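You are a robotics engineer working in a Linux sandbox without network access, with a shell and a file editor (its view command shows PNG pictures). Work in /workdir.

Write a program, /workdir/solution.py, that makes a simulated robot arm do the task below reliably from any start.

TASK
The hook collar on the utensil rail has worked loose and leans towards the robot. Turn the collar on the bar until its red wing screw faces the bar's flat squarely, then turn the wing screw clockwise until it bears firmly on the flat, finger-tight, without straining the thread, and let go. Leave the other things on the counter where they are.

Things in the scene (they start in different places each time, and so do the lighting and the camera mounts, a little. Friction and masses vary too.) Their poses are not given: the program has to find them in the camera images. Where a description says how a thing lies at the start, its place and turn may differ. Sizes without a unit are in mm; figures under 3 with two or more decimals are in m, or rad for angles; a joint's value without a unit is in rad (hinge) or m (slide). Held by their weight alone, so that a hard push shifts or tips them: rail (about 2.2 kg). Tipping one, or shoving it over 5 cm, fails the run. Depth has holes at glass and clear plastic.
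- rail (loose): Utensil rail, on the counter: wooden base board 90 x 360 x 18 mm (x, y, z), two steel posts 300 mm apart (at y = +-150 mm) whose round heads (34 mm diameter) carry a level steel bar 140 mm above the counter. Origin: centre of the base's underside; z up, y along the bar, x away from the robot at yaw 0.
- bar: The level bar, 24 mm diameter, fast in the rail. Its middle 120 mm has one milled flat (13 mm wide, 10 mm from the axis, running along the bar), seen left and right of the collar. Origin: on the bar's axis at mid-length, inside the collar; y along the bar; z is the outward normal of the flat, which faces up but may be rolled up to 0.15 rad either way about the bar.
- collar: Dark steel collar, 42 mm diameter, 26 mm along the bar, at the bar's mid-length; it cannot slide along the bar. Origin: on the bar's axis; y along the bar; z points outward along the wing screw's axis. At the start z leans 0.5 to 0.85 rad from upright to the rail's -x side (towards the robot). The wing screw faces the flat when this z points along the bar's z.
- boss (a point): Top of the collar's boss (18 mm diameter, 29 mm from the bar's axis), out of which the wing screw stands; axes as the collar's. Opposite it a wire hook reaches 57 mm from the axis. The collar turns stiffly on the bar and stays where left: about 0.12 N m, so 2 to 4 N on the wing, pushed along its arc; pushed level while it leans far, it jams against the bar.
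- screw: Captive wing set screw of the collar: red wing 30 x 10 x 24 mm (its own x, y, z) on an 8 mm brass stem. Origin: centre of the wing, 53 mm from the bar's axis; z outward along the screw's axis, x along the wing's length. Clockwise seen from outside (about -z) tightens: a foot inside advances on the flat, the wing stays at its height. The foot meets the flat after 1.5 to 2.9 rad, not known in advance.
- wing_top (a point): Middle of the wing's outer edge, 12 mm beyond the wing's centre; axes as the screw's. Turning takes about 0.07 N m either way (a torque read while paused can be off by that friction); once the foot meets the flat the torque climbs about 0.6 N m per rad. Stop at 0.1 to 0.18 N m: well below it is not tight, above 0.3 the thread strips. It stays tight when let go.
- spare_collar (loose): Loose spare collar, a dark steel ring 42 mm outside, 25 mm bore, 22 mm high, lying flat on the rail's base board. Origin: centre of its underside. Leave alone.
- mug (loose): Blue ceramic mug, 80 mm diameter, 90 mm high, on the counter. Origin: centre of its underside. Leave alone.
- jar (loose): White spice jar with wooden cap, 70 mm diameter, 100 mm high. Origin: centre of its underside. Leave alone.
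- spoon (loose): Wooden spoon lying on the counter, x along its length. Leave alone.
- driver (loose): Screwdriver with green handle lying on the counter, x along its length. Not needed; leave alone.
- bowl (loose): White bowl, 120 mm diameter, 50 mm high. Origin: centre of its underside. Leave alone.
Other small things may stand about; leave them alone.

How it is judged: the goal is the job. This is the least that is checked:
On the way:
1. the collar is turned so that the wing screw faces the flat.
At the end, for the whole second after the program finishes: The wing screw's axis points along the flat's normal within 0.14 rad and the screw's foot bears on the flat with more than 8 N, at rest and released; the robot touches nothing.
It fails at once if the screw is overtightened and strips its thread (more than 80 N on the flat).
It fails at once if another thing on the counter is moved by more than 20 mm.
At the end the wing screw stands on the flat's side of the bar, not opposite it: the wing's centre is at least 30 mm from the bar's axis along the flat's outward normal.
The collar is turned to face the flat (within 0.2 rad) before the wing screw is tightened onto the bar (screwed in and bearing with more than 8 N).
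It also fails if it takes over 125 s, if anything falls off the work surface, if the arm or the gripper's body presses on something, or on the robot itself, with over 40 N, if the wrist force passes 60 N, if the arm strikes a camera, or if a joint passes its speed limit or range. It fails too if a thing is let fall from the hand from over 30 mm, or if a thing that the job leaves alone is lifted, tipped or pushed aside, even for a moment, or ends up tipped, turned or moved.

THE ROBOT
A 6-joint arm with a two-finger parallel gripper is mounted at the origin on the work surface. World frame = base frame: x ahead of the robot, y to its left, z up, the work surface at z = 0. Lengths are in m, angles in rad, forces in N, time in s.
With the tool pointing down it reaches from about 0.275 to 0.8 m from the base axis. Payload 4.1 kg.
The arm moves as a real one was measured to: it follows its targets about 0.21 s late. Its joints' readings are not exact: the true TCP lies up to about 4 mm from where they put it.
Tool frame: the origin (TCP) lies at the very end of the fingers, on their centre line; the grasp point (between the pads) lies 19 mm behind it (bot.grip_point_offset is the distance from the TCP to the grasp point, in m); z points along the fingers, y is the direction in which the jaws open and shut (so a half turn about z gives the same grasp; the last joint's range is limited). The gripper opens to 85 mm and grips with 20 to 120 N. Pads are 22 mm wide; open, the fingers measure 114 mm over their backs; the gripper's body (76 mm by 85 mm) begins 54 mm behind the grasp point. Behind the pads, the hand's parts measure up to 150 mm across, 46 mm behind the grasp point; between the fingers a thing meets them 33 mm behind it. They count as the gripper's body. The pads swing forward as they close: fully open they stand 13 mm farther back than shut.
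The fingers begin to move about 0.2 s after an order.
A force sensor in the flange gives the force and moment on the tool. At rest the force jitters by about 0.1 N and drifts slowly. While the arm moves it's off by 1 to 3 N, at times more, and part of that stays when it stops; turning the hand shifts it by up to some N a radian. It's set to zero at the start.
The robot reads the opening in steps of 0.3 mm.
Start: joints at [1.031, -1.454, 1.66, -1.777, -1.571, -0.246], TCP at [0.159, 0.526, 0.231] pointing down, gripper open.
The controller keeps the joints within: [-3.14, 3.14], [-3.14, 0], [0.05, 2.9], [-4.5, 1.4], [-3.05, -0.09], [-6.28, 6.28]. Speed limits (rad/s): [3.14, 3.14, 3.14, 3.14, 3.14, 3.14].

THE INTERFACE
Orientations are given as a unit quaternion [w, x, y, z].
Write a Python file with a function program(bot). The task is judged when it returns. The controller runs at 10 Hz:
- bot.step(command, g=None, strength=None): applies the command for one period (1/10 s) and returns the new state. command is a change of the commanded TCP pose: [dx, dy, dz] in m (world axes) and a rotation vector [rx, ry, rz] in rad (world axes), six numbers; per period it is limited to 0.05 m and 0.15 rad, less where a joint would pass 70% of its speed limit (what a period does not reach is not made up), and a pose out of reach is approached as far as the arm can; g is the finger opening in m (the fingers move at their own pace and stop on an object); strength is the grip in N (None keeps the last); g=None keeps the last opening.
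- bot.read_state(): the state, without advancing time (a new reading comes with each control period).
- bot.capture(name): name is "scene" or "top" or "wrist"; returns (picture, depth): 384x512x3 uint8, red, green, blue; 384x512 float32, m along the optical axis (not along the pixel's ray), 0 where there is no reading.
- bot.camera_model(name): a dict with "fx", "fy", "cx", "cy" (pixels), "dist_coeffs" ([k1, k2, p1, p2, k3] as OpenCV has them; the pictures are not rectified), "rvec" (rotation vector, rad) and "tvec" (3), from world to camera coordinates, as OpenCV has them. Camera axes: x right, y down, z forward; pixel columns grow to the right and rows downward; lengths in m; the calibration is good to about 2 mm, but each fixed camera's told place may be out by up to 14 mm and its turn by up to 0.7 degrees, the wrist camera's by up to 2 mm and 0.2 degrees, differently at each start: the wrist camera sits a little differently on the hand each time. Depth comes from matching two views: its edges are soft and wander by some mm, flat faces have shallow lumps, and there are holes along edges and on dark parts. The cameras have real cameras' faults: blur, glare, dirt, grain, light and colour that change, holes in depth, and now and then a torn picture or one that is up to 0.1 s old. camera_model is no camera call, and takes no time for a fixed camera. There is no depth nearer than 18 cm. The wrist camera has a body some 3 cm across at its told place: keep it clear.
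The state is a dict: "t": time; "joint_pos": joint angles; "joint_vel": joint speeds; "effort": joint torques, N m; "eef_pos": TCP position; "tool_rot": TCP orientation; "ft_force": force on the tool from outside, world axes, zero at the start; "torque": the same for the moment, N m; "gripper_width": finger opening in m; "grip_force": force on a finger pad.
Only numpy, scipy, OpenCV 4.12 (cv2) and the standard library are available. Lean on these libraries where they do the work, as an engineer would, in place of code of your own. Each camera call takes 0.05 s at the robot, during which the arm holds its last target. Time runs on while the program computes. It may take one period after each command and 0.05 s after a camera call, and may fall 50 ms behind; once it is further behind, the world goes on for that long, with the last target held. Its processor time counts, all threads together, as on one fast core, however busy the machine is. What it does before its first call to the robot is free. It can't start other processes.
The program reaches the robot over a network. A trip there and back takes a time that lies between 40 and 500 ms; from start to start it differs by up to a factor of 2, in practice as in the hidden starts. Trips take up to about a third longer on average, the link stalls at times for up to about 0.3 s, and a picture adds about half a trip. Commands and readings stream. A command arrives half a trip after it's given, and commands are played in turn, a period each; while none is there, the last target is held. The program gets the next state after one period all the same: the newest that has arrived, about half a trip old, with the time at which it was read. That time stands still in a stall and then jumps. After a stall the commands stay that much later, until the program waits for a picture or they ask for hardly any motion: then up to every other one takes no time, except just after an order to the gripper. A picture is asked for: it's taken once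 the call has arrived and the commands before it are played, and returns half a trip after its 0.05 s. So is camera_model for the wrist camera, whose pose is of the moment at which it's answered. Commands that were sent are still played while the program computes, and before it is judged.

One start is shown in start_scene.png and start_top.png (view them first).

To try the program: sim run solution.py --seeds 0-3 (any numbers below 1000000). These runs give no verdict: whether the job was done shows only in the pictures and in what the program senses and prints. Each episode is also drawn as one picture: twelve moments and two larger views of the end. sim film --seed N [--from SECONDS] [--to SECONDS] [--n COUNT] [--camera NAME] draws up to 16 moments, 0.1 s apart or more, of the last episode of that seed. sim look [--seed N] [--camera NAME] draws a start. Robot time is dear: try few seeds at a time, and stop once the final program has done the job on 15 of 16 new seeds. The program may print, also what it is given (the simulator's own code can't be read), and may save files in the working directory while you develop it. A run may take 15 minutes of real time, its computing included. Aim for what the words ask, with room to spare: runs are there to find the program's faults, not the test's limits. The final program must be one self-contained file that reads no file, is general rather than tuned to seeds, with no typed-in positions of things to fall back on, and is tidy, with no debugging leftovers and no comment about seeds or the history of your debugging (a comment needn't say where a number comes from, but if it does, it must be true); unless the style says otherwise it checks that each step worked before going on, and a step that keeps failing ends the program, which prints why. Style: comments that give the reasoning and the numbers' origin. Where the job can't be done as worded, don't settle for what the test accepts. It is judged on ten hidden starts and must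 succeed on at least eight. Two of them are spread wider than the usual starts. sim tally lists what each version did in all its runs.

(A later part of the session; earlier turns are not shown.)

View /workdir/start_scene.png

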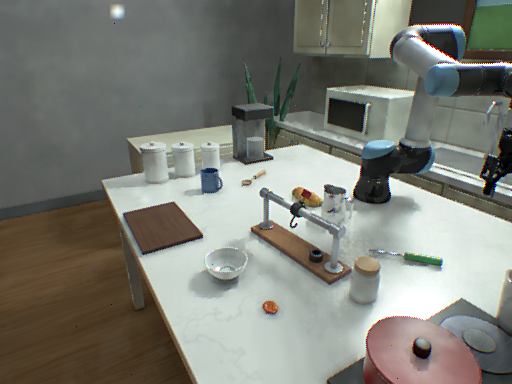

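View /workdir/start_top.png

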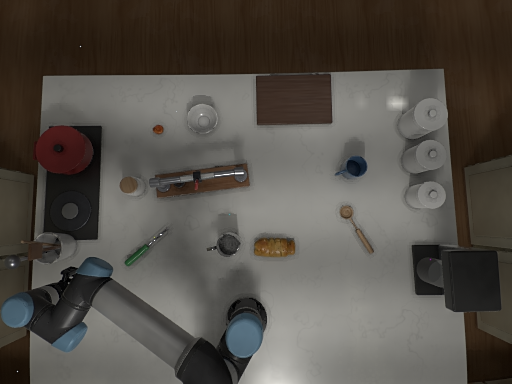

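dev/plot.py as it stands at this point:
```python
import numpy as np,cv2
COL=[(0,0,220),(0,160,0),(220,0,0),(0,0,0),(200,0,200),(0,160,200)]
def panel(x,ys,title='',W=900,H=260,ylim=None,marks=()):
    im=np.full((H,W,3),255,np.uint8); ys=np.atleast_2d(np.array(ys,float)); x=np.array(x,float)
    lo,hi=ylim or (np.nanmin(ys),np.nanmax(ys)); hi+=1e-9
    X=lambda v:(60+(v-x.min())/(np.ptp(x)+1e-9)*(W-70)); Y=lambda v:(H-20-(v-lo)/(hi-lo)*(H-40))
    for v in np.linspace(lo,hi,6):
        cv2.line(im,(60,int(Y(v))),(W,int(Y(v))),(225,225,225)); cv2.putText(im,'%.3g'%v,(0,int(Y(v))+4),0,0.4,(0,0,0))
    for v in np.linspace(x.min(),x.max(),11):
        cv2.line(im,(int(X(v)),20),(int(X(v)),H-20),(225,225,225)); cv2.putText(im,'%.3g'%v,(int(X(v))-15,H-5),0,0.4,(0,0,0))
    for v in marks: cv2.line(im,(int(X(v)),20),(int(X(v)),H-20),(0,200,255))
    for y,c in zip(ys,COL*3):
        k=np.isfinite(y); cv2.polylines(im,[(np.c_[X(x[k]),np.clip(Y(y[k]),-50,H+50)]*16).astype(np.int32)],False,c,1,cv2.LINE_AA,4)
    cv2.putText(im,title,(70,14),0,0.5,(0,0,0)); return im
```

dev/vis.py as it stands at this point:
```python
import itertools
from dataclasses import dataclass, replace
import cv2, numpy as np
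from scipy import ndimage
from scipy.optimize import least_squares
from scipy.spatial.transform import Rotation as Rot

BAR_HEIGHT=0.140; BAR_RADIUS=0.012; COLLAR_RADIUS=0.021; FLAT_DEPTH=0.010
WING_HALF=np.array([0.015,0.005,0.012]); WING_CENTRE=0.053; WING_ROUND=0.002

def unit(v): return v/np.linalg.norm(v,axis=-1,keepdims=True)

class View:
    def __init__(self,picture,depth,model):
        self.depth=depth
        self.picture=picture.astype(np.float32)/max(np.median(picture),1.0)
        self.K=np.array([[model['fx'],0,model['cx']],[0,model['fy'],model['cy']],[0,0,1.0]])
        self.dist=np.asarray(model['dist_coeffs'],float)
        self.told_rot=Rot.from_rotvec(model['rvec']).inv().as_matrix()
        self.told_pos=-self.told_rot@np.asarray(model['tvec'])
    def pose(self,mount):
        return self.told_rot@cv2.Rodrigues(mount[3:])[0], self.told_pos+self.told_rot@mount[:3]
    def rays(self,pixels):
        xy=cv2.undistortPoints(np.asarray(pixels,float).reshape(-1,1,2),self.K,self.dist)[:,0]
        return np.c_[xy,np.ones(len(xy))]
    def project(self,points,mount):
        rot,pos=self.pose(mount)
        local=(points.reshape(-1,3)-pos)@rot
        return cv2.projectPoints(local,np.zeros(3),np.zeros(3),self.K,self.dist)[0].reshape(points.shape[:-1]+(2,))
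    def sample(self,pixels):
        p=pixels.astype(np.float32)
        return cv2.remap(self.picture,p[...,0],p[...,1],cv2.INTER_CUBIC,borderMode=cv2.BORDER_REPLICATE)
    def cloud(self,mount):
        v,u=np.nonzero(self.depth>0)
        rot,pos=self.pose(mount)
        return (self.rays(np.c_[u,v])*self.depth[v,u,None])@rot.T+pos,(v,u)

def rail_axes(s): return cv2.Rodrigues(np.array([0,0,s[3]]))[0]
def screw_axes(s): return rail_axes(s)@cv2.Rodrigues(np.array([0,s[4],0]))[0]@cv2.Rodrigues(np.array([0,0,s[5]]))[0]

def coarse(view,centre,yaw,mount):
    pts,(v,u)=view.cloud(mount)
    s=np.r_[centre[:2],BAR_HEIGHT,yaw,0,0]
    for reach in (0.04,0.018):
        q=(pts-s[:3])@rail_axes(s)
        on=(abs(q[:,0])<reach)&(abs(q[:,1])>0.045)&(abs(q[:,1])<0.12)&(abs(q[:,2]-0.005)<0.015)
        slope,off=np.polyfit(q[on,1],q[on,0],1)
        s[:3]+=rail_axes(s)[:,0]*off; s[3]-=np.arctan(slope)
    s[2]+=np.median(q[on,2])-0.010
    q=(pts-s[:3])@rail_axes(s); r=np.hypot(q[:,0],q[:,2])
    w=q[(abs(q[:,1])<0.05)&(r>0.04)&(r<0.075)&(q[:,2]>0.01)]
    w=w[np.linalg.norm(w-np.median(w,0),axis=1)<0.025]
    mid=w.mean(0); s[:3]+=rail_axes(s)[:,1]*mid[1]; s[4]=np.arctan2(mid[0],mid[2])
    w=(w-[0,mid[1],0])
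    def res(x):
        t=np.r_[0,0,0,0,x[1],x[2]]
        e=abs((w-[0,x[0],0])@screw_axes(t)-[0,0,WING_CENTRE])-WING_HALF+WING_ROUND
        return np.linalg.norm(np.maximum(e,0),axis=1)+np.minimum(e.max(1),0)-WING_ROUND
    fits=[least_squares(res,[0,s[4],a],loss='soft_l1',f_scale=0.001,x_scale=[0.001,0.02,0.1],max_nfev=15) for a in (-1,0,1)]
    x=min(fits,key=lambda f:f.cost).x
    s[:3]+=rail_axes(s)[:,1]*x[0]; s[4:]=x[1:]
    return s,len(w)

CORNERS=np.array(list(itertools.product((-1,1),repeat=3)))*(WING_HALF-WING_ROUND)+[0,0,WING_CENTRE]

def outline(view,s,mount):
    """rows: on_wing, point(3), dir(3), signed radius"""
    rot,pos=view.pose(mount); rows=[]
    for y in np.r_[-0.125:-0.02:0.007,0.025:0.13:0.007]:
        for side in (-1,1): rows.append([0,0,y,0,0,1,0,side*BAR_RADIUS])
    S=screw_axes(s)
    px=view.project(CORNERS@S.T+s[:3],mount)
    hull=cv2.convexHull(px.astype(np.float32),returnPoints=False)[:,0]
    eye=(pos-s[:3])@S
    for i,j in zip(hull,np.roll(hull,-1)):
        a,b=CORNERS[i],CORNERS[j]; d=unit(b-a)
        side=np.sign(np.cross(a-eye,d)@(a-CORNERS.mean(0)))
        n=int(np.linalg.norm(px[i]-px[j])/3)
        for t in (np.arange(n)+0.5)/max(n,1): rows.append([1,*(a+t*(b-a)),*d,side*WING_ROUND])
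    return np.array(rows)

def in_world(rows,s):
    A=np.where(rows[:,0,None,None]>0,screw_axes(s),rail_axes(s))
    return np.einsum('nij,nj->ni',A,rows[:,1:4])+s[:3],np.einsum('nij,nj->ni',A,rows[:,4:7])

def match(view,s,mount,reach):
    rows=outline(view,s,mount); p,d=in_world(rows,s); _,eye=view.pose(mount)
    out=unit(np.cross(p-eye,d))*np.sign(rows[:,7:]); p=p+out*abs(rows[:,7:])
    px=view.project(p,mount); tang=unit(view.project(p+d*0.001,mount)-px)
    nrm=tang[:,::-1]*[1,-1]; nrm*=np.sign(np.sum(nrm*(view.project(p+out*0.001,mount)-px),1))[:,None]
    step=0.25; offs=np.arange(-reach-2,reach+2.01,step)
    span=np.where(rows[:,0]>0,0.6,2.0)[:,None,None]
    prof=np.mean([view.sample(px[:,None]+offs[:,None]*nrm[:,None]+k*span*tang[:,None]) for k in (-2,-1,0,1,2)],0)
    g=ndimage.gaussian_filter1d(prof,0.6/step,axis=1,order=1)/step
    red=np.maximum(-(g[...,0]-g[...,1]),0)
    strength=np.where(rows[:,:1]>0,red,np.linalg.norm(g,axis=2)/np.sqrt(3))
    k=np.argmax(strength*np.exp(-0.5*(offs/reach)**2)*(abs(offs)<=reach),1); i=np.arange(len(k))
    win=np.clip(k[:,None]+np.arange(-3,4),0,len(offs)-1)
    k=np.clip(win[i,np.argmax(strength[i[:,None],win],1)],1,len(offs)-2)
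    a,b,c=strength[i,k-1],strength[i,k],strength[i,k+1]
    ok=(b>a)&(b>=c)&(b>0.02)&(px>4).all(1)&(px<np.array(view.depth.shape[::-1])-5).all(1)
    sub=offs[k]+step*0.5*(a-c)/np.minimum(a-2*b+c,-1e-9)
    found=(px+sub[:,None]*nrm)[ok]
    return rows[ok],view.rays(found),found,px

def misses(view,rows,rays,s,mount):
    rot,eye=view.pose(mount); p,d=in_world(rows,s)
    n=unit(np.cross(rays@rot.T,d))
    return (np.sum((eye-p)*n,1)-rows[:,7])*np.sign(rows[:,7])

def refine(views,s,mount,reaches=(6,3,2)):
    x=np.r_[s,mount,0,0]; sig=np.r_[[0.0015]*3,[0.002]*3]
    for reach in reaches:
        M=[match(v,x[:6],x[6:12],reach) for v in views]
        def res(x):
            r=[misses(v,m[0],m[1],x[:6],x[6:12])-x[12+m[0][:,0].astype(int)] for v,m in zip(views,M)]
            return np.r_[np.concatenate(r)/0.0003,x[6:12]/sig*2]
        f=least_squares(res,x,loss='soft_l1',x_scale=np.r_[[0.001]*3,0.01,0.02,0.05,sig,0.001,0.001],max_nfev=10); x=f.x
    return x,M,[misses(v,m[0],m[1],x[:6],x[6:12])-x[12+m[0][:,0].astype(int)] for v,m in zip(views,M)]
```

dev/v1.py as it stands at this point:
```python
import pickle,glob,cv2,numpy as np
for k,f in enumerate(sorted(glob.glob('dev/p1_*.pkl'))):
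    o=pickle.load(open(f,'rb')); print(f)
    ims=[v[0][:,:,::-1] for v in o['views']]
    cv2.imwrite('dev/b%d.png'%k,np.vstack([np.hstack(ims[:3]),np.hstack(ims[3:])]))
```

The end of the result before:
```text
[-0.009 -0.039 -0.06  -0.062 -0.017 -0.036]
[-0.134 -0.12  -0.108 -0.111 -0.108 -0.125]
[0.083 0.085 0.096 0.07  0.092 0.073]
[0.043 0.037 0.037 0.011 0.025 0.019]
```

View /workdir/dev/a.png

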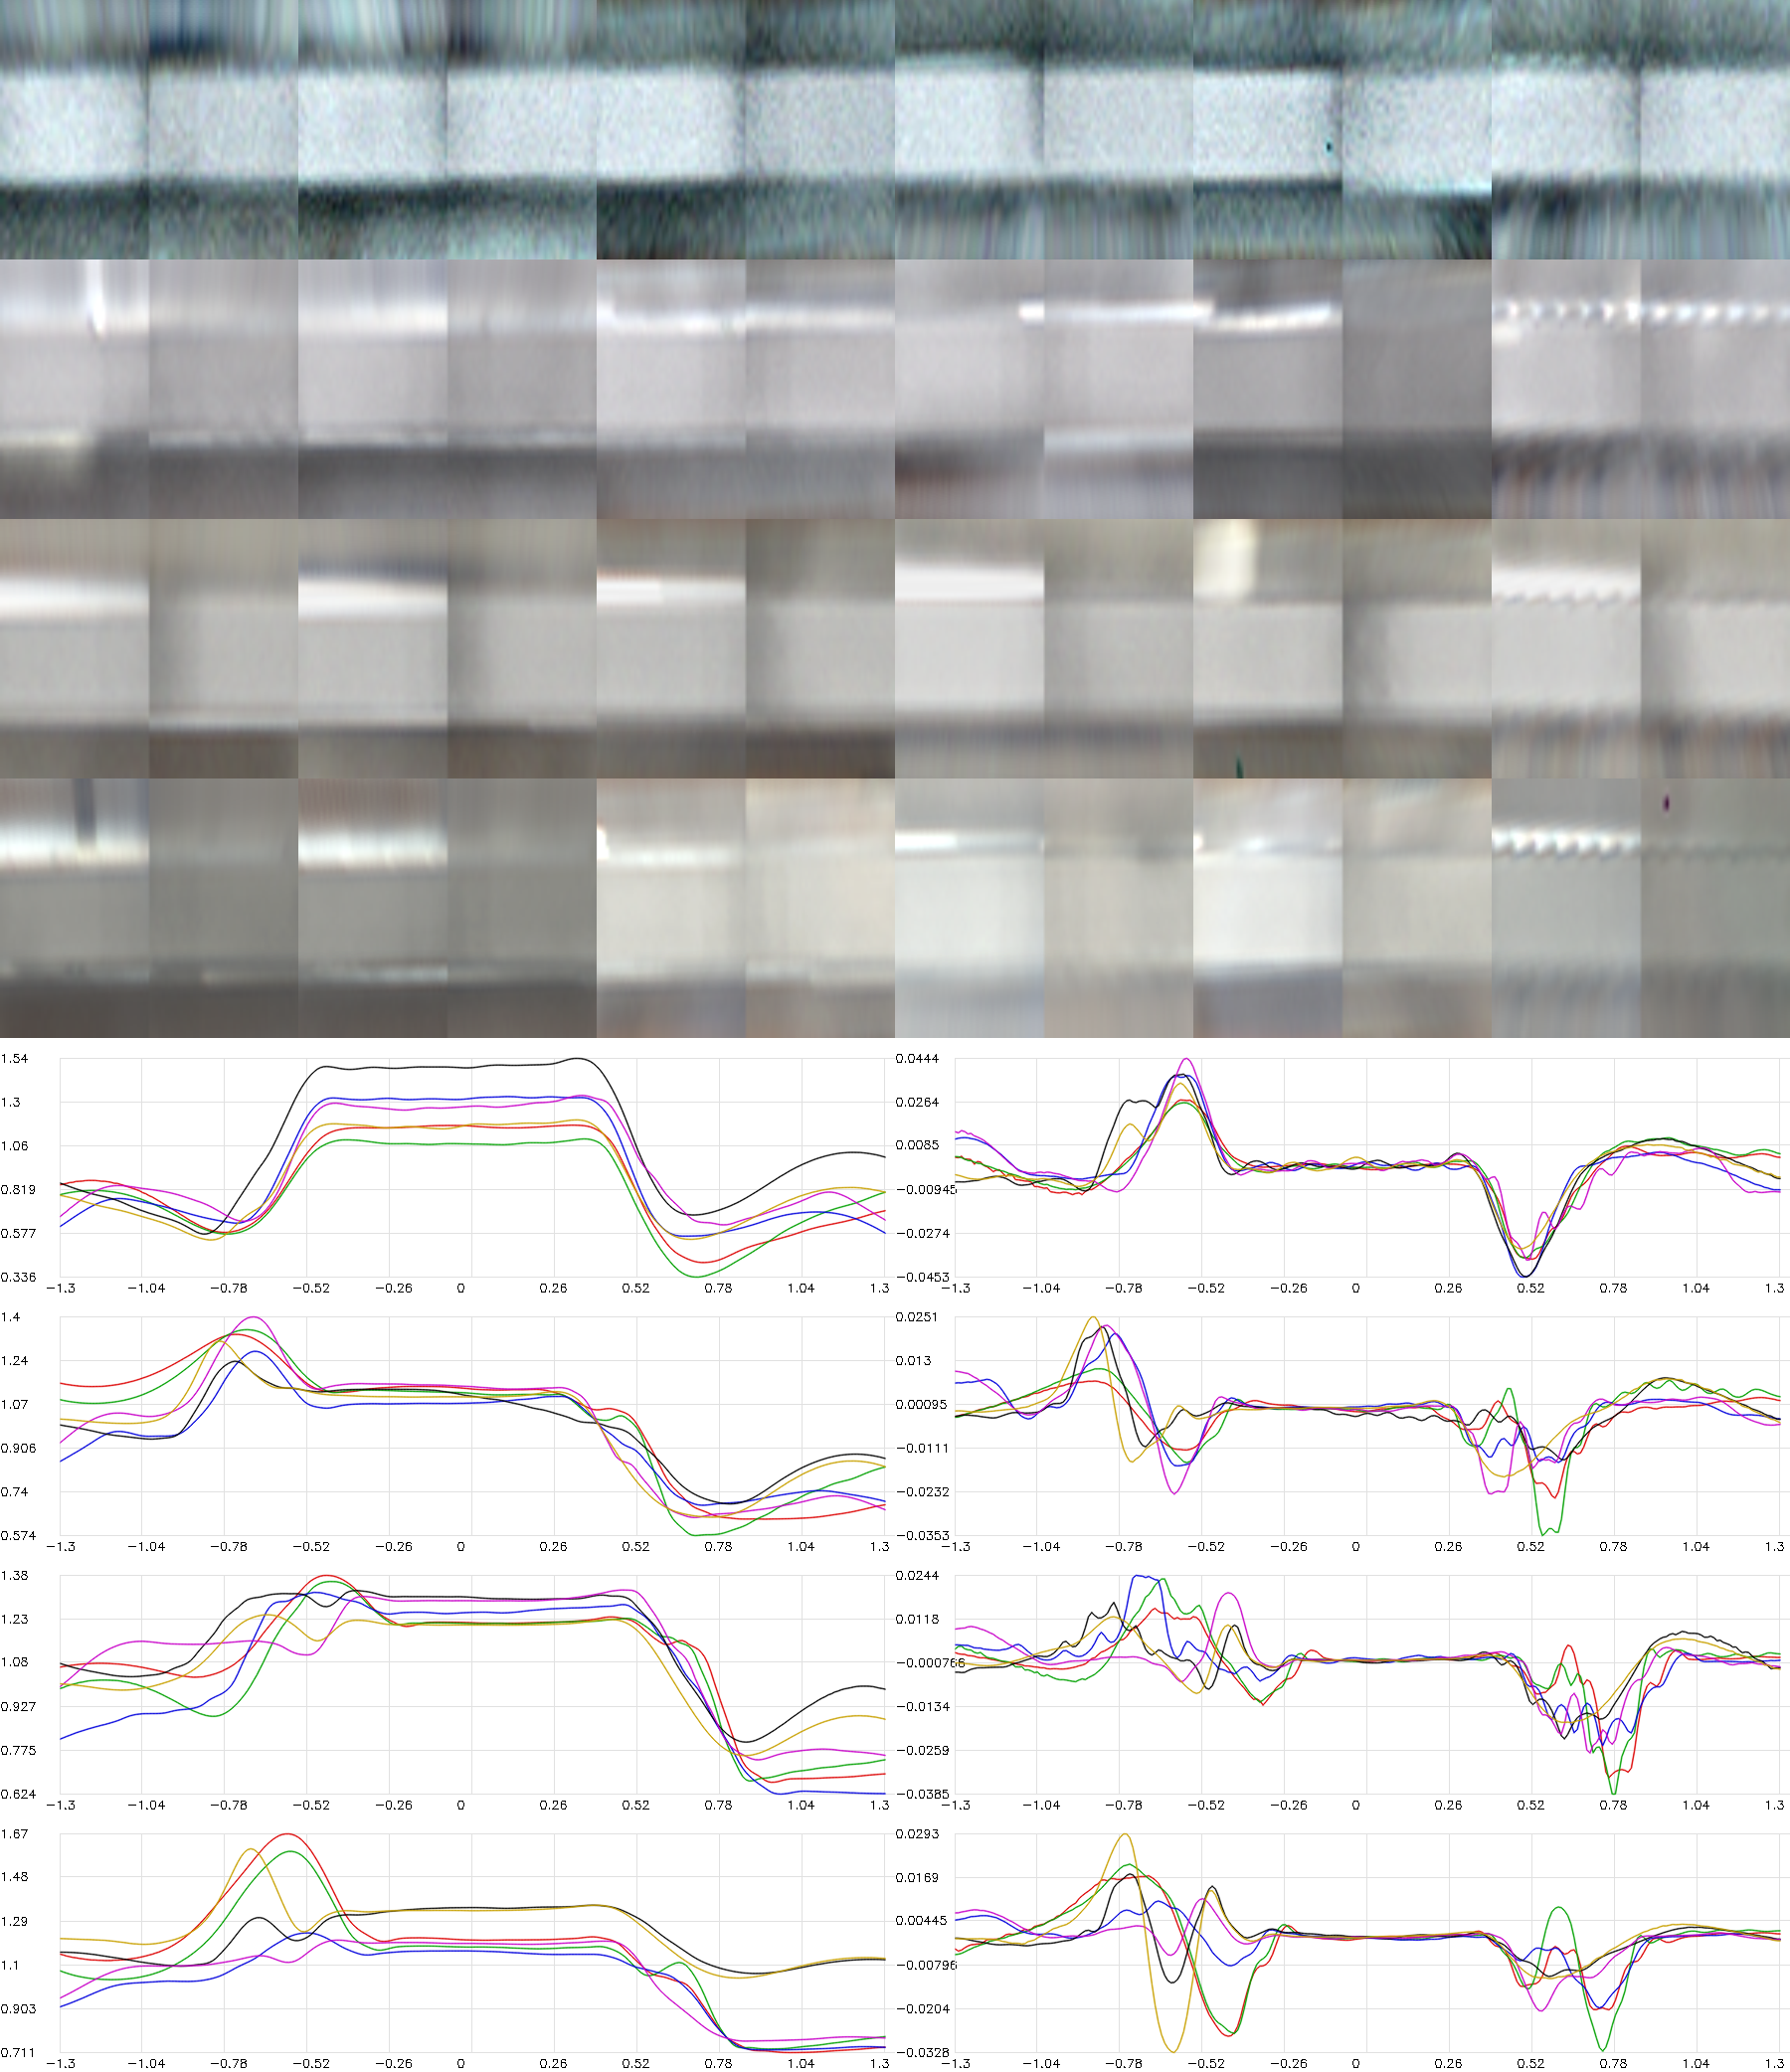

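```bash
cd /workdir; cat > solution.py <<'E'
"""Square the hook collar on the bar's flat and tighten its wing screw."""
import itertools
from typing import NamedTuple

import cv2
import numpy as np
from scipy import ndimage
from scipy.optimize import least_squares
from scipy.spatial.transform import Rotation

# Sizes from the task's description, in m.
BAR_HEIGHT = 0.140
BAR_RADIUS = 0.012
FLAT_HEIGHT = 0.010
WING_CENTRE = 0.053
WING_HALF = np.array([0.015, 0.005, 0.012])
WING_TOP = WING_CENTRE + WING_HALF[2]
WING_ROUND = 0.002
WING_CORNERS = (np.array(list(itertools.product((-1, 1), repeat=3))) * (WING_HALF - WING_ROUND)
                + [0, 0, WING_CENTRE])

PERIOD = 0.1
THREAD_STIFFNESS = 0.6
SQUARE = 0.035
GRIP = 30.0
CAGE_OPENING = 0.056
GRASP_OPENING = 0.030
GRASP_HEIGHT = 0.046
VIEW_HEIGHT = 0.105
SWEEP = 3.2


class Failure(Exception):
    """A step did not work; the text says why."""


def unit(v):
    return v / np.linalg.norm(v, axis=-1, keepdims=True)


def turn(rotvec):
    return cv2.Rodrigues(np.asarray(rotvec, float))[0]


def half_turn_wrap(angle):
    return (angle + np.pi / 2) % np.pi - np.pi / 2


class Rail(NamedTuple):
    x: float
    y: float
    z: float
    yaw: float
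    lean: float = 0.0
    spin: float = 0.0

    @property
    def centre(self):
        return np.array(self[:3])

    def axes(self, lean=0.0, spin=0.0):
        return turn([0, 0, self.yaw]) @ turn([0, lean, 0]) @ turn([0, 0, spin])

    def screw_axes(self):
        return self.axes(self.lean, self.spin)

    def point(self, local, lean=0.0):
        return self.centre + np.asarray(local) @ self.axes(lean).T

    def local(self, points, lean=0.0):
        return (points - self.centre) @ self.axes(lean)

    def hand(self, lean, spin):
        return Rotation.from_matrix(self.axes(lean, spin) * [1, -1, -1])


class View:
    def __init__(self, picture, depth, model):
        self.picture = picture.astype(np.float32) / max(np.median(picture), 1.0)
        self.matrix = np.array([[model["fx"], 0, model["cx"]], [0, model["fy"], model["cy"]], [0, 0, 1.0]])
        self.distortion = np.asarray(model["dist_coeffs"], float)
        self.told_axes = turn(model["rvec"]).T
        self.told_eye = -self.told_axes @ np.asarray(model["tvec"])
        self.has_depth = depth > 0
        rows, columns = np.nonzero(self.has_depth)
        self.points = self.rays(np.c_[columns, rows]) * depth[rows, columns, None]

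    def pose(self, mount):
        return self.told_axes @ turn(mount[3:]), self.told_eye + self.told_axes @ mount[:3]

    def rays(self, pixels):
        if len(pixels) == 0:
            return np.zeros((0, 3))
        xy = cv2.undistortPoints(pixels.astype(float).reshape(-1, 1, 2), self.matrix, self.distortion)[:, 0]
        return np.c_[xy, np.ones(len(xy))]

    def cloud(self, mount):
        axes, eye = self.pose(mount)
        return self.points @ axes.T + eye

    def project(self, points, mount):
        axes, eye = self.pose(mount)
        local = (points.reshape(-1, 3) - eye) @ axes
        pixels = cv2.projectPoints(local, np.zeros(3), np.zeros(3), self.matrix, self.distortion)[0]
        return pixels.reshape(points.shape[:-1] + (2,))

    def sample(self, pixels):
        pixels = pixels.astype(np.float32)
        return cv2.remap(self.picture, pixels[..., 0], pixels[..., 1], cv2.INTER_CUBIC,
                         borderMode=cv2.BORDER_REPLICATE)


def find_bar(view):
    points = view.cloud(np.zeros(6))
    high = np.zeros_like(view.has_depth)
    high[view.has_depth] = (points[:, 2] > 0.105) & (points[:, 2] < 0.23)
    labels = ndimage.label(ndimage.binary_dilation(high, iterations=2))[0]
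    labels = (labels * high)[view.has_depth]
    candidates = []
    for label in np.flatnonzero(np.bincount(labels)[1:] > 150) + 1:
        xy = points[labels == label, :2]
        variances, directions = np.linalg.eigh(np.cov(xy.T))
        along = directions[:, 1] * np.sign(directions[1, 1])
        low, top = np.percentile((xy - xy.mean(0)) @ along, [1, 99])
        centre = xy.mean(0) + along * (low + top) / 2
        misfit = abs(top - low - 0.325)
        if misfit < 0.05 and np.sqrt(variances[0]) < 0.02:
            candidates.append((misfit, Rail(*centre, BAR_HEIGHT, np.arctan2(-along[0], along[1]))))
    if not candidates:
        raise Failure("the top camera does not show the rail's bar")
    return min(candidates)[1]


def fit_depth(views, rail, mount):
    points = np.vstack([view.cloud(mount) for view in views])
    points = points[abs(points[:, 2] - BAR_HEIGHT - 0.03) < 0.05]
    for reach in (0.04, 0.018):
        x, y, z = rail.local(points).T
        on_bar = (abs(x) < reach) & (abs(y) > 0.045) & (abs(y) < 0.12) & (abs(z - 0.005) < 0.015)
        if on_bar.sum() < 300:
            raise Failure("the wrist camera has no depth on the bar")
        slope, offset = np.polyfit(y[on_bar], x[on_bar], 1)
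        rail = Rail(*rail.point([offset, 0, np.median(z[on_bar]) - FLAT_HEIGHT]), rail.yaw - np.arctan(slope))

    local = rail.local(points)
    radius = np.hypot(local[:, 0], local[:, 2])
    wing = local[(abs(local[:, 1]) < 0.05) & (radius > 0.04) & (radius < 0.075) & (local[:, 2] > 0.01)]
    if len(wing) < 200:
        raise Failure("the wrist camera has no depth on the wing")
    wing = wing[::len(wing) // 600 + 1]

    def distances(guess):
        along, lean, spin = guess
        inside = (wing - [0, along, 0]) @ turn([0, lean, 0]) @ turn([0, 0, spin]) - [0, 0, WING_CENTRE]
        beyond = abs(inside) - WING_HALF + WING_ROUND
        return np.linalg.norm(np.maximum(beyond, 0), axis=1) + np.minimum(beyond.max(1), 0) - WING_ROUND

    x, y, z = np.median(wing, axis=0)
    fits = [least_squares(distances, [y, np.arctan2(x, z), spin], loss="soft_l1", f_scale=0.001,
                          x_scale=[0.001, 0.02, 0.1], max_nfev=15) for spin in (-1.0, 0.0, 1.0)]
    along, lean, spin = min(fits, key=lambda fit: fit.cost).x
    return Rail(*rail.point([0, along, 0]), rail.yaw, lean, spin)


class Outline:
    def __init__(self, view, rail, mount, reach):
        self.view = view
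        rows = [[0, 0, y, 0, 0, 1, 0, side * BAR_RADIUS]
                for y in np.linspace(-0.12, 0.12, 37) if abs(y) > 0.022 for side in (-1, 1)]
        pixels = view.project(WING_CORNERS @ rail.screw_axes().T + rail.centre, mount)
        hull = cv2.convexHull(pixels.astype(np.float32), returnPoints=False)[:, 0]
        eye = (view.pose(mount)[1] - rail.centre) @ rail.screw_axes()
        for i, j in zip(hull, np.roll(hull, -1)):
            start, edge = WING_CORNERS[i], WING_CORNERS[j] - WING_CORNERS[i]
            side = np.sign(np.cross(start - eye, edge) @ (start - [0, 0, WING_CENTRE]))
            count = int(np.linalg.norm(pixels[i] - pixels[j]) / 3)
            rows += [[1, *(start + edge * (k + 0.5) / count), *unit(edge), side * WING_ROUND]
                     for k in range(count)]
        rows = np.array(rows)
        self.on_wing, self.points, self.directions, self.radii = rows[:, 0] > 0, rows[:, 1:4], rows[:, 4:7], rows[:, 7]
        self.found, self.pixels = self.search(rail, mount, reach)
        self.rays = view.rays(self.pixels)

    def lines(self, rail):
        axes = np.where(self.on_wing[:, None, None], rail.screw_axes(), rail.axes())
        return np.einsum("nij,nj->ni", axes, self.points) + rail.centre, np.einsum("nij,nj->ni", axes, self.directions)

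    def search(self, rail, mount, reach):
        view = self.view
        points, directions = self.lines(rail)
        outward = unit(np.cross(points - view.pose(mount)[1], directions)) * self.radii[:, None]
        pixels = view.project(points + outward, mount)
        tangent = unit(view.project(points + outward + 0.001 * directions, mount) - pixels)
        normal = tangent[:, ::-1] * [1, -1]
        normal *= np.sign(np.sum(normal * (pixels - view.project(points, mount)), axis=1))[:, None]

        step = 0.25
        offsets = np.arange(-reach - 2, reach + 2 + step, step)
        across = pixels[:, None] + offsets[:, None] * normal[:, None]
        along = (np.where(self.on_wing, 0.6, 2.0)[:, None] * tangent)[:, None]
        profile = np.mean([view.sample(across + k * along) for k in range(-2, 3)], axis=0)
        slope = ndimage.gaussian_filter1d(profile, 0.6 / step, axis=1, order=1) / step
        strength = np.where(self.on_wing[:, None], slope[..., 1] - slope[..., 0],
                            np.sqrt(np.mean(slope ** 2, axis=2)))
        is_peak = (strength == ndimage.maximum_filter1d(strength, 5, axis=1)) & (abs(offsets) <= reach)
        score = strength * is_peak * np.exp(-0.5 * (offsets / reach) ** 2)
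        best = np.clip(score.argmax(1), 1, len(offsets) - 2)
        before, peak, after = (strength[np.arange(len(best)), best + k] for k in (-1, 0, 1))
        shift = np.clip(0.5 * (before - after) / np.minimum(before - 2 * peak + after, -1e-9), -1, 1)
        in_picture = ((pixels > 8) & (pixels < np.array(view.picture.shape[1::-1]) - 8)).all(1)
        return (score.max(1) > 0.015) & in_picture, pixels + (offsets[best] + step * shift)[:, None] * normal

    def misses(self, rail, mount, swell):
        axes, eye = self.view.pose(mount)
        points, directions = self.lines(rail)
        gap = np.sum((eye - points) * unit(np.cross(self.rays @ axes.T, directions)), axis=1)
        return (gap - self.radii) * np.sign(self.radii) - swell[self.on_wing.astype(int)]


def fit_outlines(views, rail, mount):
    mount_scale = np.repeat([0.001, 0.001], 3)
    scale = np.r_[[0.001] * 3, 0.01, 0.02, 0.05, mount_scale, 0.001, 0.001]
    guess = np.r_[rail, mount, 0.0, 0.0]

    def misses(x):
        return [outline.misses(Rail(*x[:6]), x[6:12], x[12:]) for outline in outlines]

    def residuals(x):
        edges = [miss[outline.found] / 0.0003 for miss, outline in zip(misses(x), outlines)]
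        return np.concatenate(edges + [x[6:12] / mount_scale] * 2)

    for reach in (7, 4, 2):
        outlines = [Outline(view, Rail(*guess[:6]), guess[6:12], reach) for view in views]
        guess = least_squares(residuals, guess, loss="soft_l1", x_scale=scale, max_nfev=8).x
    shares = np.array([[np.mean((outline.found & (abs(miss) < 0.0006))[part])
                        for part in (~outline.on_wing, outline.on_wing)]
                       for miss, outline in zip(misses(guess), outlines)])
    print("shares", shares.round(2).tolist(), "mount", (guess[6:] * 1000).round(2))
    if shares.mean(0).min() < 0.5:
        raise Failure("the model of bar and wing does not match the pictures")
    return Rail(*guess[:5], half_turn_wrap(guess[5])), guess[6:12]


def flat_rolls(views, rail, mount):
    rolls = []
    for view in views:
        points = rail.local(view.cloud(mount))
        points = points[(abs(abs(points[:, 1]) - 0.038) < 0.017) & (np.hypot(points[:, 0], points[:, 2]) < 0.016)]
        for side in (-1, 1):
            half, roll = points[points[:, 1] * side > 0], 0.0
            for _ in range(3):
                x, _, z = (half @ turn([0, roll, 0])).T
                on_flat = (abs(x) < 0.004) & (z > 0.005)
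                if on_flat.sum() < 100:
                    break
                roll -= np.arctan(np.polyfit(x[on_flat], z[on_flat], 1)[0])
            else:
                rolls.append(roll)
    print("rolls", np.round(rolls, 3))
    return rolls


class Arm:
    def __init__(self, bot):
        self.bot = bot
        self.state = bot.read_state()
        self.position, self.rotation = self.measured()
        self.states = []

    def measured(self):
        return np.array(self.state["eef_pos"]), Rotation.from_quat(self.state["tool_rot"], scalar_first=True)

    def step(self, position, rotation, opening=None):
        command = np.r_[position - self.position, (rotation * self.rotation.inv()).as_rotvec()]
        self.state = self.bot.step(command, opening, None if opening is None else GRIP)
        self.position, self.rotation = position, rotation
        self.states.append(self.state)

    def hold(self, periods, opening=None):
        for _ in range(periods):
            self.step(self.position, self.rotation, opening)

    def follow(self, path, seconds, force_limit=None):
        count = max(3, int(np.ceil(seconds / PERIOD)))
        rest = np.array(self.state["ft_force"])
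        for share in np.arange(1, count + 1) / count:
            self.step(*path(share * share * (3 - 2 * share)))
            if force_limit and np.linalg.norm(self.state["ft_force"] - rest) > force_limit:
                raise Failure("the fingers met more resistance than the collar can account for")

    def move(self, position, rotation, speed=0.3, turn_rate=1.3, force_limit=None):
        start, facing = self.position, self.rotation
        rotvec = (rotation * facing.inv()).as_rotvec()
        seconds = 1.5 * max(np.linalg.norm(position - start) / speed, np.linalg.norm(rotvec) / turn_rate)
        self.follow(lambda s: (start + s * (position - start), Rotation.from_rotvec(s * rotvec) * facing),
                    seconds, force_limit)

    def arrive(self):
        for _ in range(25):
            self.hold(1)
            position, rotation = self.measured()
            if (np.linalg.norm(position - self.position) < 0.0003
                    and (rotation * self.rotation.inv()).magnitude() < 0.003):
                return
        raise Failure("the arm does not reach its target")

    def look(self):
        self.hold(4)
        return View(*self.bot.capture("wrist"), self.bot.camera_model("wrist"))


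def survey(arm, rail, position, lean, spins):
    views = []
    for spin in spins:
        arm.move(position, rail.hand(lean, spin))
        views.append(arm.look())
    return views


def push_collar(arm, rail, roll):
    sense = np.sign(roll - rail.lean)
    half_width = WING_HALF[:2] @ abs(np.array([np.cos(rail.spin), np.sin(rail.spin)]))

    def pose(lean, gap=0.0, lift=0.0):
        hand_lean = (lean + roll) / 2
        corner = rail.point([-sense * half_width, 0, WING_TOP], lean)
        offset = [sense * (CAGE_OPENING / 2 - gap), 0, lift - 0.019]
        return corner + rail.axes(hand_lean) @ offset, rail.hand(hand_lean, -np.pi / 2)

    gap = 0.008
    arm.hold(1, CAGE_OPENING)
    arm.move(*pose(rail.lean, gap, 0.04))
    arm.move(*pose(rail.lean, gap), speed=0.06, force_limit=10)
    arm.move(*pose(rail.lean, 0.001), speed=0.02, force_limit=10)
    arm.follow(lambda s: pose(rail.lean + s * (roll - rail.lean), 0.001 * (1 - s)),
               1.0 + abs(roll - rail.lean) / 0.2, force_limit=12)
    arm.arrive()
    arm.move(*pose(roll, gap), speed=0.03)
    arm.move(*pose(roll, gap, 0.04), speed=0.1)
    arm.hold(1, 0.085)


def tighten(arm, rail, sweep_states):
    def features(state):
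        x = Rotation.from_quat(state["tool_rot"], scalar_first=True).apply([1, 0, 0]) @ rail.axes(rail.lean)
        return np.array([1.0, x[0], x[1]])

    def wrench(state):
        return np.r_[state["ft_force"], state["torque"]]

    zero = np.linalg.lstsq([features(s) for s in sweep_states], [wrench(s) for s in sweep_states], rcond=None)[0]
    axis = rail.axes(rail.lean)[:, 2]
    start = rail.hand(rail.lean, rail.spin)
    arm.hold(1, GRASP_OPENING)
    arm.move(rail.point([0, 0, WING_TOP + 0.015], rail.lean), start, speed=0.06)
    arm.move(rail.point([0, 0, GRASP_HEIGHT], rail.lean), start, speed=0.04, force_limit=8)
    arm.arrive()
    arm.hold(5, 0.016)
    zero[0] += np.mean([wrench(s) - features(s) @ zero for s in arm.states[-5:]], axis=0)
    for opening in np.linspace(0.015, 0.007, 9):
        arm.hold(1, opening)
    arm.hold(12, 0.0)
    print("grip", arm.state["gripper_width"], arm.state["grip_force"])
    arm.zero, arm.rail, arm.t0 = zero, rail, arm.state["t"]

    angle, recent = 0.0, []
    while angle < 3.3:
        load = wrench(arm.state) - features(arm.state) @ zero
        turned = angle - (arm.rotation * arm.measured()[1].inv()).as_rotvec() @ -axis
        recent = recent[-2:] + [(turned, load[3:] @ axis)]
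        turned, torque = np.mean(recent, axis=0)
        if torque > 0.14 or np.linalg.norm(load[:3]) > 25:
            break
        angle = np.clip(turned + (0.165 - torque) / THREAD_STIFFNESS, angle, angle + 0.025)
        arm.step(arm.position, rail.hand(rail.lean, rail.spin - angle))
    print("stopped", angle, turned, torque, arm.state["t"])
    arm.hold(15)
    arm.hold(10, GRASP_OPENING)
    arm.move(rail.point([0, 0, VIEW_HEIGHT], rail.lean), arm.rotation, speed=0.06)
    arm.hold(1, 0.085)
    return angle


def do_job(bot):
    arm = Arm(bot)
    rail = find_bar(View(*bot.capture("top"), bot.camera_model("top")))
    arm.move(arm.position + [0, 0, 0.05], arm.rotation)
    views = survey(arm, rail, rail.point([-0.025, 0, VIEW_HEIGHT + 0.005]), 0.0, (np.pi / 2, 0.0, -np.pi / 2))
    mount = np.zeros(6)
    rail, mount = fit_outlines(views, fit_depth(views, rail, mount), mount)
    rolls = flat_rolls(views, rail, mount)
    roll = np.median(rolls)
    print(np.round(rail, 4), roll, arm.state["t"])
    push_collar(arm, rail, roll)

    above = rail.point([0, 0, VIEW_HEIGHT], roll)
    views = survey(arm, rail, above, roll, [rail.spin - SWEEP])
    first = len(arm.states)
    views += survey(arm, rail, above, roll, [rail.spin - SWEEP / 2, rail.spin])
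    sweep_states = arm.states[first:]
    rail, mount = fit_outlines(views, fit_depth(views, rail, mount), mount)
    rolls = flat_rolls(views, rail, mount)
    print(np.round(rail, 4), np.median(rolls), arm.state["t"])
    angle = tighten(arm, rail, sweep_states)
    arm.hold(5)
    views = [arm.look()]
    views += survey(arm, rail, arm.position, rail.lean, [rail.spin - angle + 1.57])
    end, mount = fit_outlines(views, rail._replace(spin=rail.spin - angle), mount)
    print(np.round(end, 4), "wing turned", (rail.spin - end.spin) % np.pi)


def program(bot):
    try:
        do_job(bot)
    except Failure as failure:
        print("Stopped:", failure)
E
cat > dev/tail.py <<'E'


import pickle as _pk, os as _os
_program=program
class _Spy:
    def __init__(s,bot): s.b=bot; s.log=[]; s.pics=[]; s.models=[]; s.grip_point_offset=bot.grip_point_offset
    def step(s,c,g=None,strength=None):
        st=s.b.step(c,g,strength); s.log.append((st,np.array(c),g)); return st
    def read_state(s): return s.b.read_state()
    def capture(s,n):
        r=s.b.capture(n); s.pics.append((n,r,len(s.log))); return r
    def camera_model(s,n):
        r=s.b.camera_model(n); s.models.append(r); return r
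_arms=[]; _init=Arm.__init__
def _i(s,bot): _init(s,bot); _arms.append(s)
Arm.__init__=_i
def program(bot):
    spy=_Spy(bot)
    try: _program(spy)
    finally:
        a=_arms[0]; key='%08x'%int(spy.pics[0][1][0].astype(np.int64).sum())
        print('log',key)
        _pk.dump(dict(log=spy.log,pics=spy.pics,models=spy.models,zero=getattr(a,'zero',None),rail=tuple(getattr(a,'rail',())),t0=getattr(a,'t0',0)),open('/workdir/dev/logs/%s.pkl'%key,'wb'))
E
mkdir -p dev/logs; cat > dev/go.sh <<'E'
cd /workdir; cat solution.py dev/tail.py > dev/run.py; sim run dev/run.py --seeds $1 2>&1 | tee dev/last.txt
E
cat > dev/v7.py <<'E'
import pickle,glob,sys,time
sys.path.insert(0,'.')
from solution import *
for f in sorted(glob.glob('dev/p1_*.pkl')):
    o=pickle.load(open(f,'rb')); V=[View(*o['views'][i][:3]) for i in (0,4,5)]
    t=time.time(); r=find_bar(View(*o['top'])); m=np.zeros(6); r=fit_depth(V,r,m); print(np.round(r,4),time.time()-t)
    r,m=fit_outlines(V,r,m); print(np.round(r,4),time.time()-t); print(np.median(flat_rolls(V,r,m)),time.time()-t)
E
OMP_NUM_THREADS=1 python3 dev/v7.py
```

```text
[ 0.4414  0.1358  0.1398  0.3478 -0.6473  2.3947] 0.22645020484924316
shares [[0.93, 0.97], [0.9, 0.97], [1.0, 0.94]] mount [ 2.12 -0.54 -0.17  0.09  0.28  0.02  0.02 -0.48]
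[ 0.4402  0.1354  0.1405  0.3472 -0.6453 -0.7412] 0.5438213348388672
rolls [-0.018 -0.004 -0.011 -0.054 -0.036 -0.028]
-0.022993531730277454 0.5880386829376221
[ 0.5666 -0.0016  0.1399  0.0515 -0.6553 -0.3368] 0.1968083381652832
shares [[0.88, 0.93], [0.93, 0.88], [1.0, 0.97]] mount [ 0.67  0.2   0.07 -0.02  0.99  0.12  0.15 -0.53]
[ 0.5662 -0.0019  0.1403  0.0528 -0.6522 -0.2978] 0.540412425994873
rolls [-0.162 -0.138 -0.113 -0.129 -0.132 -0.149]
-0.1351415830451267 0.5957114696502686
[ 0.5648 -0.0935  0.139  -0.3995 -0.8307 -0.448 ] 0.17699766159057617
shares [[0.83, 0.97], [0.92, 0.97], [1.0, 0.81]] mount [ 0.1  -0.46 -0.14  0.42  0.93  0.23  0.12 -0.64]
[ 0.5644 -0.0932  0.1412 -0.3985 -0.8291 -0.467 ] 0.5423879623413086
rolls [0.126 0.089 0.06  0.105 0.06  0.104]
0.09668743931451784 0.5984508991241455
[ 0.6087 -0.005   0.1382 -0.3396 -0.7635  0.073 ] 0.2326817512512207
shares [[0.83, 1.0], [0.95, 0.97], [1.0, 0.94]] mount [ 0.36 -0.69 -0.2   0.17 -0.02 -0.19  0.   -0.71]
[ 0.6077 -0.0065  0.1409 -0.3413 -0.7463  0.0847] 0.5853409767150879
rolls [0.032 0.095 0.024 0.032 0.007 0.03 ]
0.031080815928824956 0.6302282810211182
```

```bash
cd /workdir; bash dev/go.sh 0-1; cat > dev/pl.py <<'E'
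import pickle,sys,re
sys.path.insert(0,'.');sys.path.insert(0,'dev')
from solution import *; from plot import *
keys=sys.argv[1:] or re.findall(r'log (\w{8})',open('dev/last.txt').read())
rows=[]
for k in keys:
    o=pickle.load(open('dev/logs/%s.pkl'%k,'rb')); S=[l[0] for l in o['log']]
    t=np.array([s['t'] for s in S]); W=np.array([np.r_[s['ft_force'],s['torque']] for s in S]); Rt=Rotation.from_quat([s['tool_rot'] for s in S],scalar_first=True)
    q=np.array([s['joint_pos'] for s in S]); e6=np.array([s['effort'][5] for s in S])
    if o['zero'] is None: rows.append(np.hstack([panel(t,W[:,:3].T,k,1900,300)])); continue
    rail=Rail(*o['rail']); A=rail.axes(rail.lean); x=Rt.apply([1,0,0])@A
    L=W-np.c_[np.ones(len(t)),x[:,:2]]@o['zero']; m=t>o['t0']-4
    a,b=o['pics'][3][2],o['pics'][4][2]; 
    rows.append(np.hstack([panel(t[a:b],((W[a:b,:3]-W[a,:3])@A).T,k+' push F',500,300),panel(t[m],(L[m,:3]@A).T,'F',700,300),panel(t[m],[L[m,3:]@A[:,2],e6[m],(q[m,5]-q[m,5][0])/20],'Tz eff6 ang/20',700,300,ylim=(-0.05,0.2))]))
cv2.imwrite('dev/a.png',np.vstack(rows))
E
python3 dev/pl.py
```

View /workdir/dev/a.png

```text
seed 0: ran (59.86 s, 0.45 s of it while the program computed)
  peaks (forces smoothed over 0.04 s; joint_speed as a share of its limit): {'wrist_N': 3.91, 'joint_speed': 0.51}
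  printed:
    shares [[0.97, 0.94], [0.82, 0.87], [0.93, 1.0]] mount [ 0.46 -0.73 -0.21  0.41  0.19  0.04  0.16 -0.74]
    rolls [0.08  0.116 0.061 0.131 0.069 0.065]
    [ 0.5639 -0.094   0.1403 -0.3998 -0.8212 -0.4719] 0.07459408063443178 11.2417
    shares [[0.8, 0.8], [0.9, 0.97], [0.88, 0.74]] mount [ 0.57 -1.25 -0.28 -0.17  0.05 -0.02  0.23 -0.37]
    rolls [0.072 0.11  0.104 0.155 0.072 0.123]
    [ 0.5642 -0.0934  0.1389 -0.3953  0.0592 -0.4591] 0.10726828597477138 31.175
    grip 0.009393 31.26727044582367
    stopped 2.1978644719057816 2.155854820301938 0.15153469318557433 49.125
    shares [[1.0, 0.91], [0.87, 1.0]] mount [ 0.23  0.37  0.12  0.21 -0.16 -0.07  0.03 -0.73]
    [ 0.5642 -0.0941  0.1434 -0.3972  0.0512  0.4857] wing turned 2.19679449947583
    log 048000c3
seed 1: ran (55.01 s, 0.38 s of it while the program computed)
  peaks (forces smoothed over 0.04 s; joint_speed as a share of its limit): {'wrist_N': 3.08, 'joint_speed': 0.4}
  printed:
    shares [[0.93, 0.97], [0.92, 1.0], [0.92, 0.79]] mount [ 2.18  0.   -0.    0.44  0.08 -0.05 -0.03 -0.6 ]
    rolls [-0.093 -0.052 -0.061 -0.06  -0.031 -0.077]
    [ 0.4402  0.1348  0.1415  0.3463 -0.6392 -0.7459] -0.060537912076422465 9.5917
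    shares [[0.97, 0.91], [0.9, 0.94], [0.92, 0.91]] mount [ 2.32 -0.68 -0.2  -0.51  0.   -0.13  0.07 -0.35]
    rolls [-0.066 -0.047 -0.054 -0.038 -0.046  0.039]
    [ 0.4406  0.1355  0.1401  0.3482 -0.0764 -0.7387] -0.04636667022194521 28.0583
    grip 0.009393 31.190194487571716
    stopped 1.903178865928836 1.842234691960809 0.14241512393689235 44.4333
    shares [[1.0, 0.83], [0.92, 0.78]] mount [ 2.24  0.8   0.22  0.47 -0.4  -0.32 -0.12 -0.69]
    [ 0.4404  0.1349  0.1439  0.3483 -0.0779  0.4949] wing turned 1.9079982057763867
    log 047232a7
seed 0 drawn, picture: /workdir/pics/film_10_0.png
seed 1 drawn, picture: /workdir/pics/film_10_1.png
2 run
```

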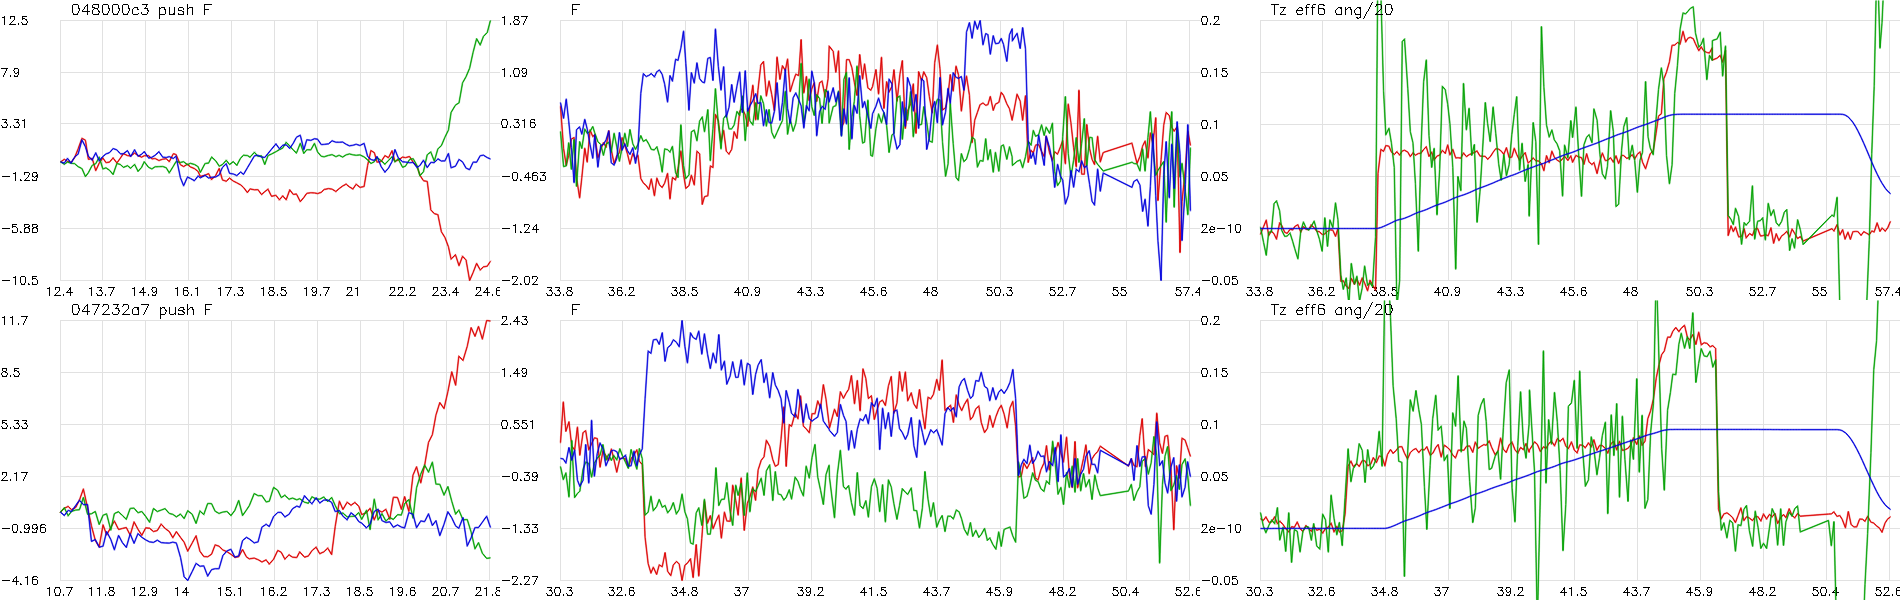

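```bash
cd /workdir; cat > dev/pt.py <<'E'
import pickle,sys,re
sys.path.insert(0,'.');sys.path.insert(0,'dev')
from solution import *; from plot import *
keys=sys.argv[1:] or re.findall(r'log (\w{8})',open('dev/last.txt').read())
for k in keys:
    o=pickle.load(open('dev/logs/%s.pkl'%k,'rb')); S=[l[0] for l in o['log']]
    t=np.array([s['t'] for s in S]); W=np.array([np.r_[s['ft_force'],s['torque']] for s in S]); Rt=Rotation.from_quat([s['tool_rot'] for s in S],scalar_first=True)
    q=np.array([s['joint_pos'] for s in S]); rail=Rail(*o['rail']); A=rail.axes(rail.lean); x=Rt.apply([1,0,0])@A
    T=(W-np.c_[np.ones(len(t)),x[:,:2]]@o['zero'])[:,3:]@A[:,2]
    i0=np.argmax(t>=o['t0']); cmd=np.cumsum([-l[1][3:]@A[:,2] for l in o['log']]); i=i0+np.argmax(T[i0:]>0.11)
    for j in range(i-6,i+14): print('%.2f %.3f %.3f %.3f'%(t[j],cmd[j]-cmd[i0],q[j,5]-q[i0,5],T[j]))
E
python3 dev/pt.py
```

View /workdir/pics/film_10_1.png

```text
48.23 2.122 2.000 0.057
48.33 2.147 2.017 0.065
48.41 2.170 2.033 0.072
48.52 2.183 2.055 0.075
48.62 2.192 2.076 0.092
48.72 2.198 2.093 0.108
48.83 2.198 2.116 0.110
48.92 2.198 2.136 0.144
49.02 2.198 2.157 0.150
49.12 2.198 2.174 0.160
49.23 2.198 2.185 0.176
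49.33 2.198 2.192 0.176
49.42 2.198 2.195 0.179
49.52 2.198 2.197 0.177
49.63 2.198 2.197 0.190
49.73 2.198 2.198 0.179
49.82 2.198 2.198 0.183
49.91 2.198 2.198 0.184
50.02 2.198 2.198 0.183
50.10 2.198 2.198 0.178
43.52 1.812 1.700 0.087
43.64 1.823 1.720 0.081
43.73 1.838 1.739 0.089
43.83 1.852 1.758 0.080
43.93 1.875 1.779 0.084
44.03 1.893 1.797 0.106
44.13 1.903 1.812 0.113
44.23 1.903 1.826 0.125
44.33 1.903 1.841 0.145
44.43 1.903 1.859 0.158
44.52 1.903 1.876 0.167
44.62 1.903 1.889 0.171
44.73 1.903 1.898 0.184
44.83 1.903 1.901 0.184
44.92 1.903 1.902 0.189
45.02 1.903 1.903 0.193
45.13 1.903 1.903 0.189
45.22 1.903 1.903 0.193
45.33 1.903 1.903 0.195
45.43 1.903 1.903 0.184
```

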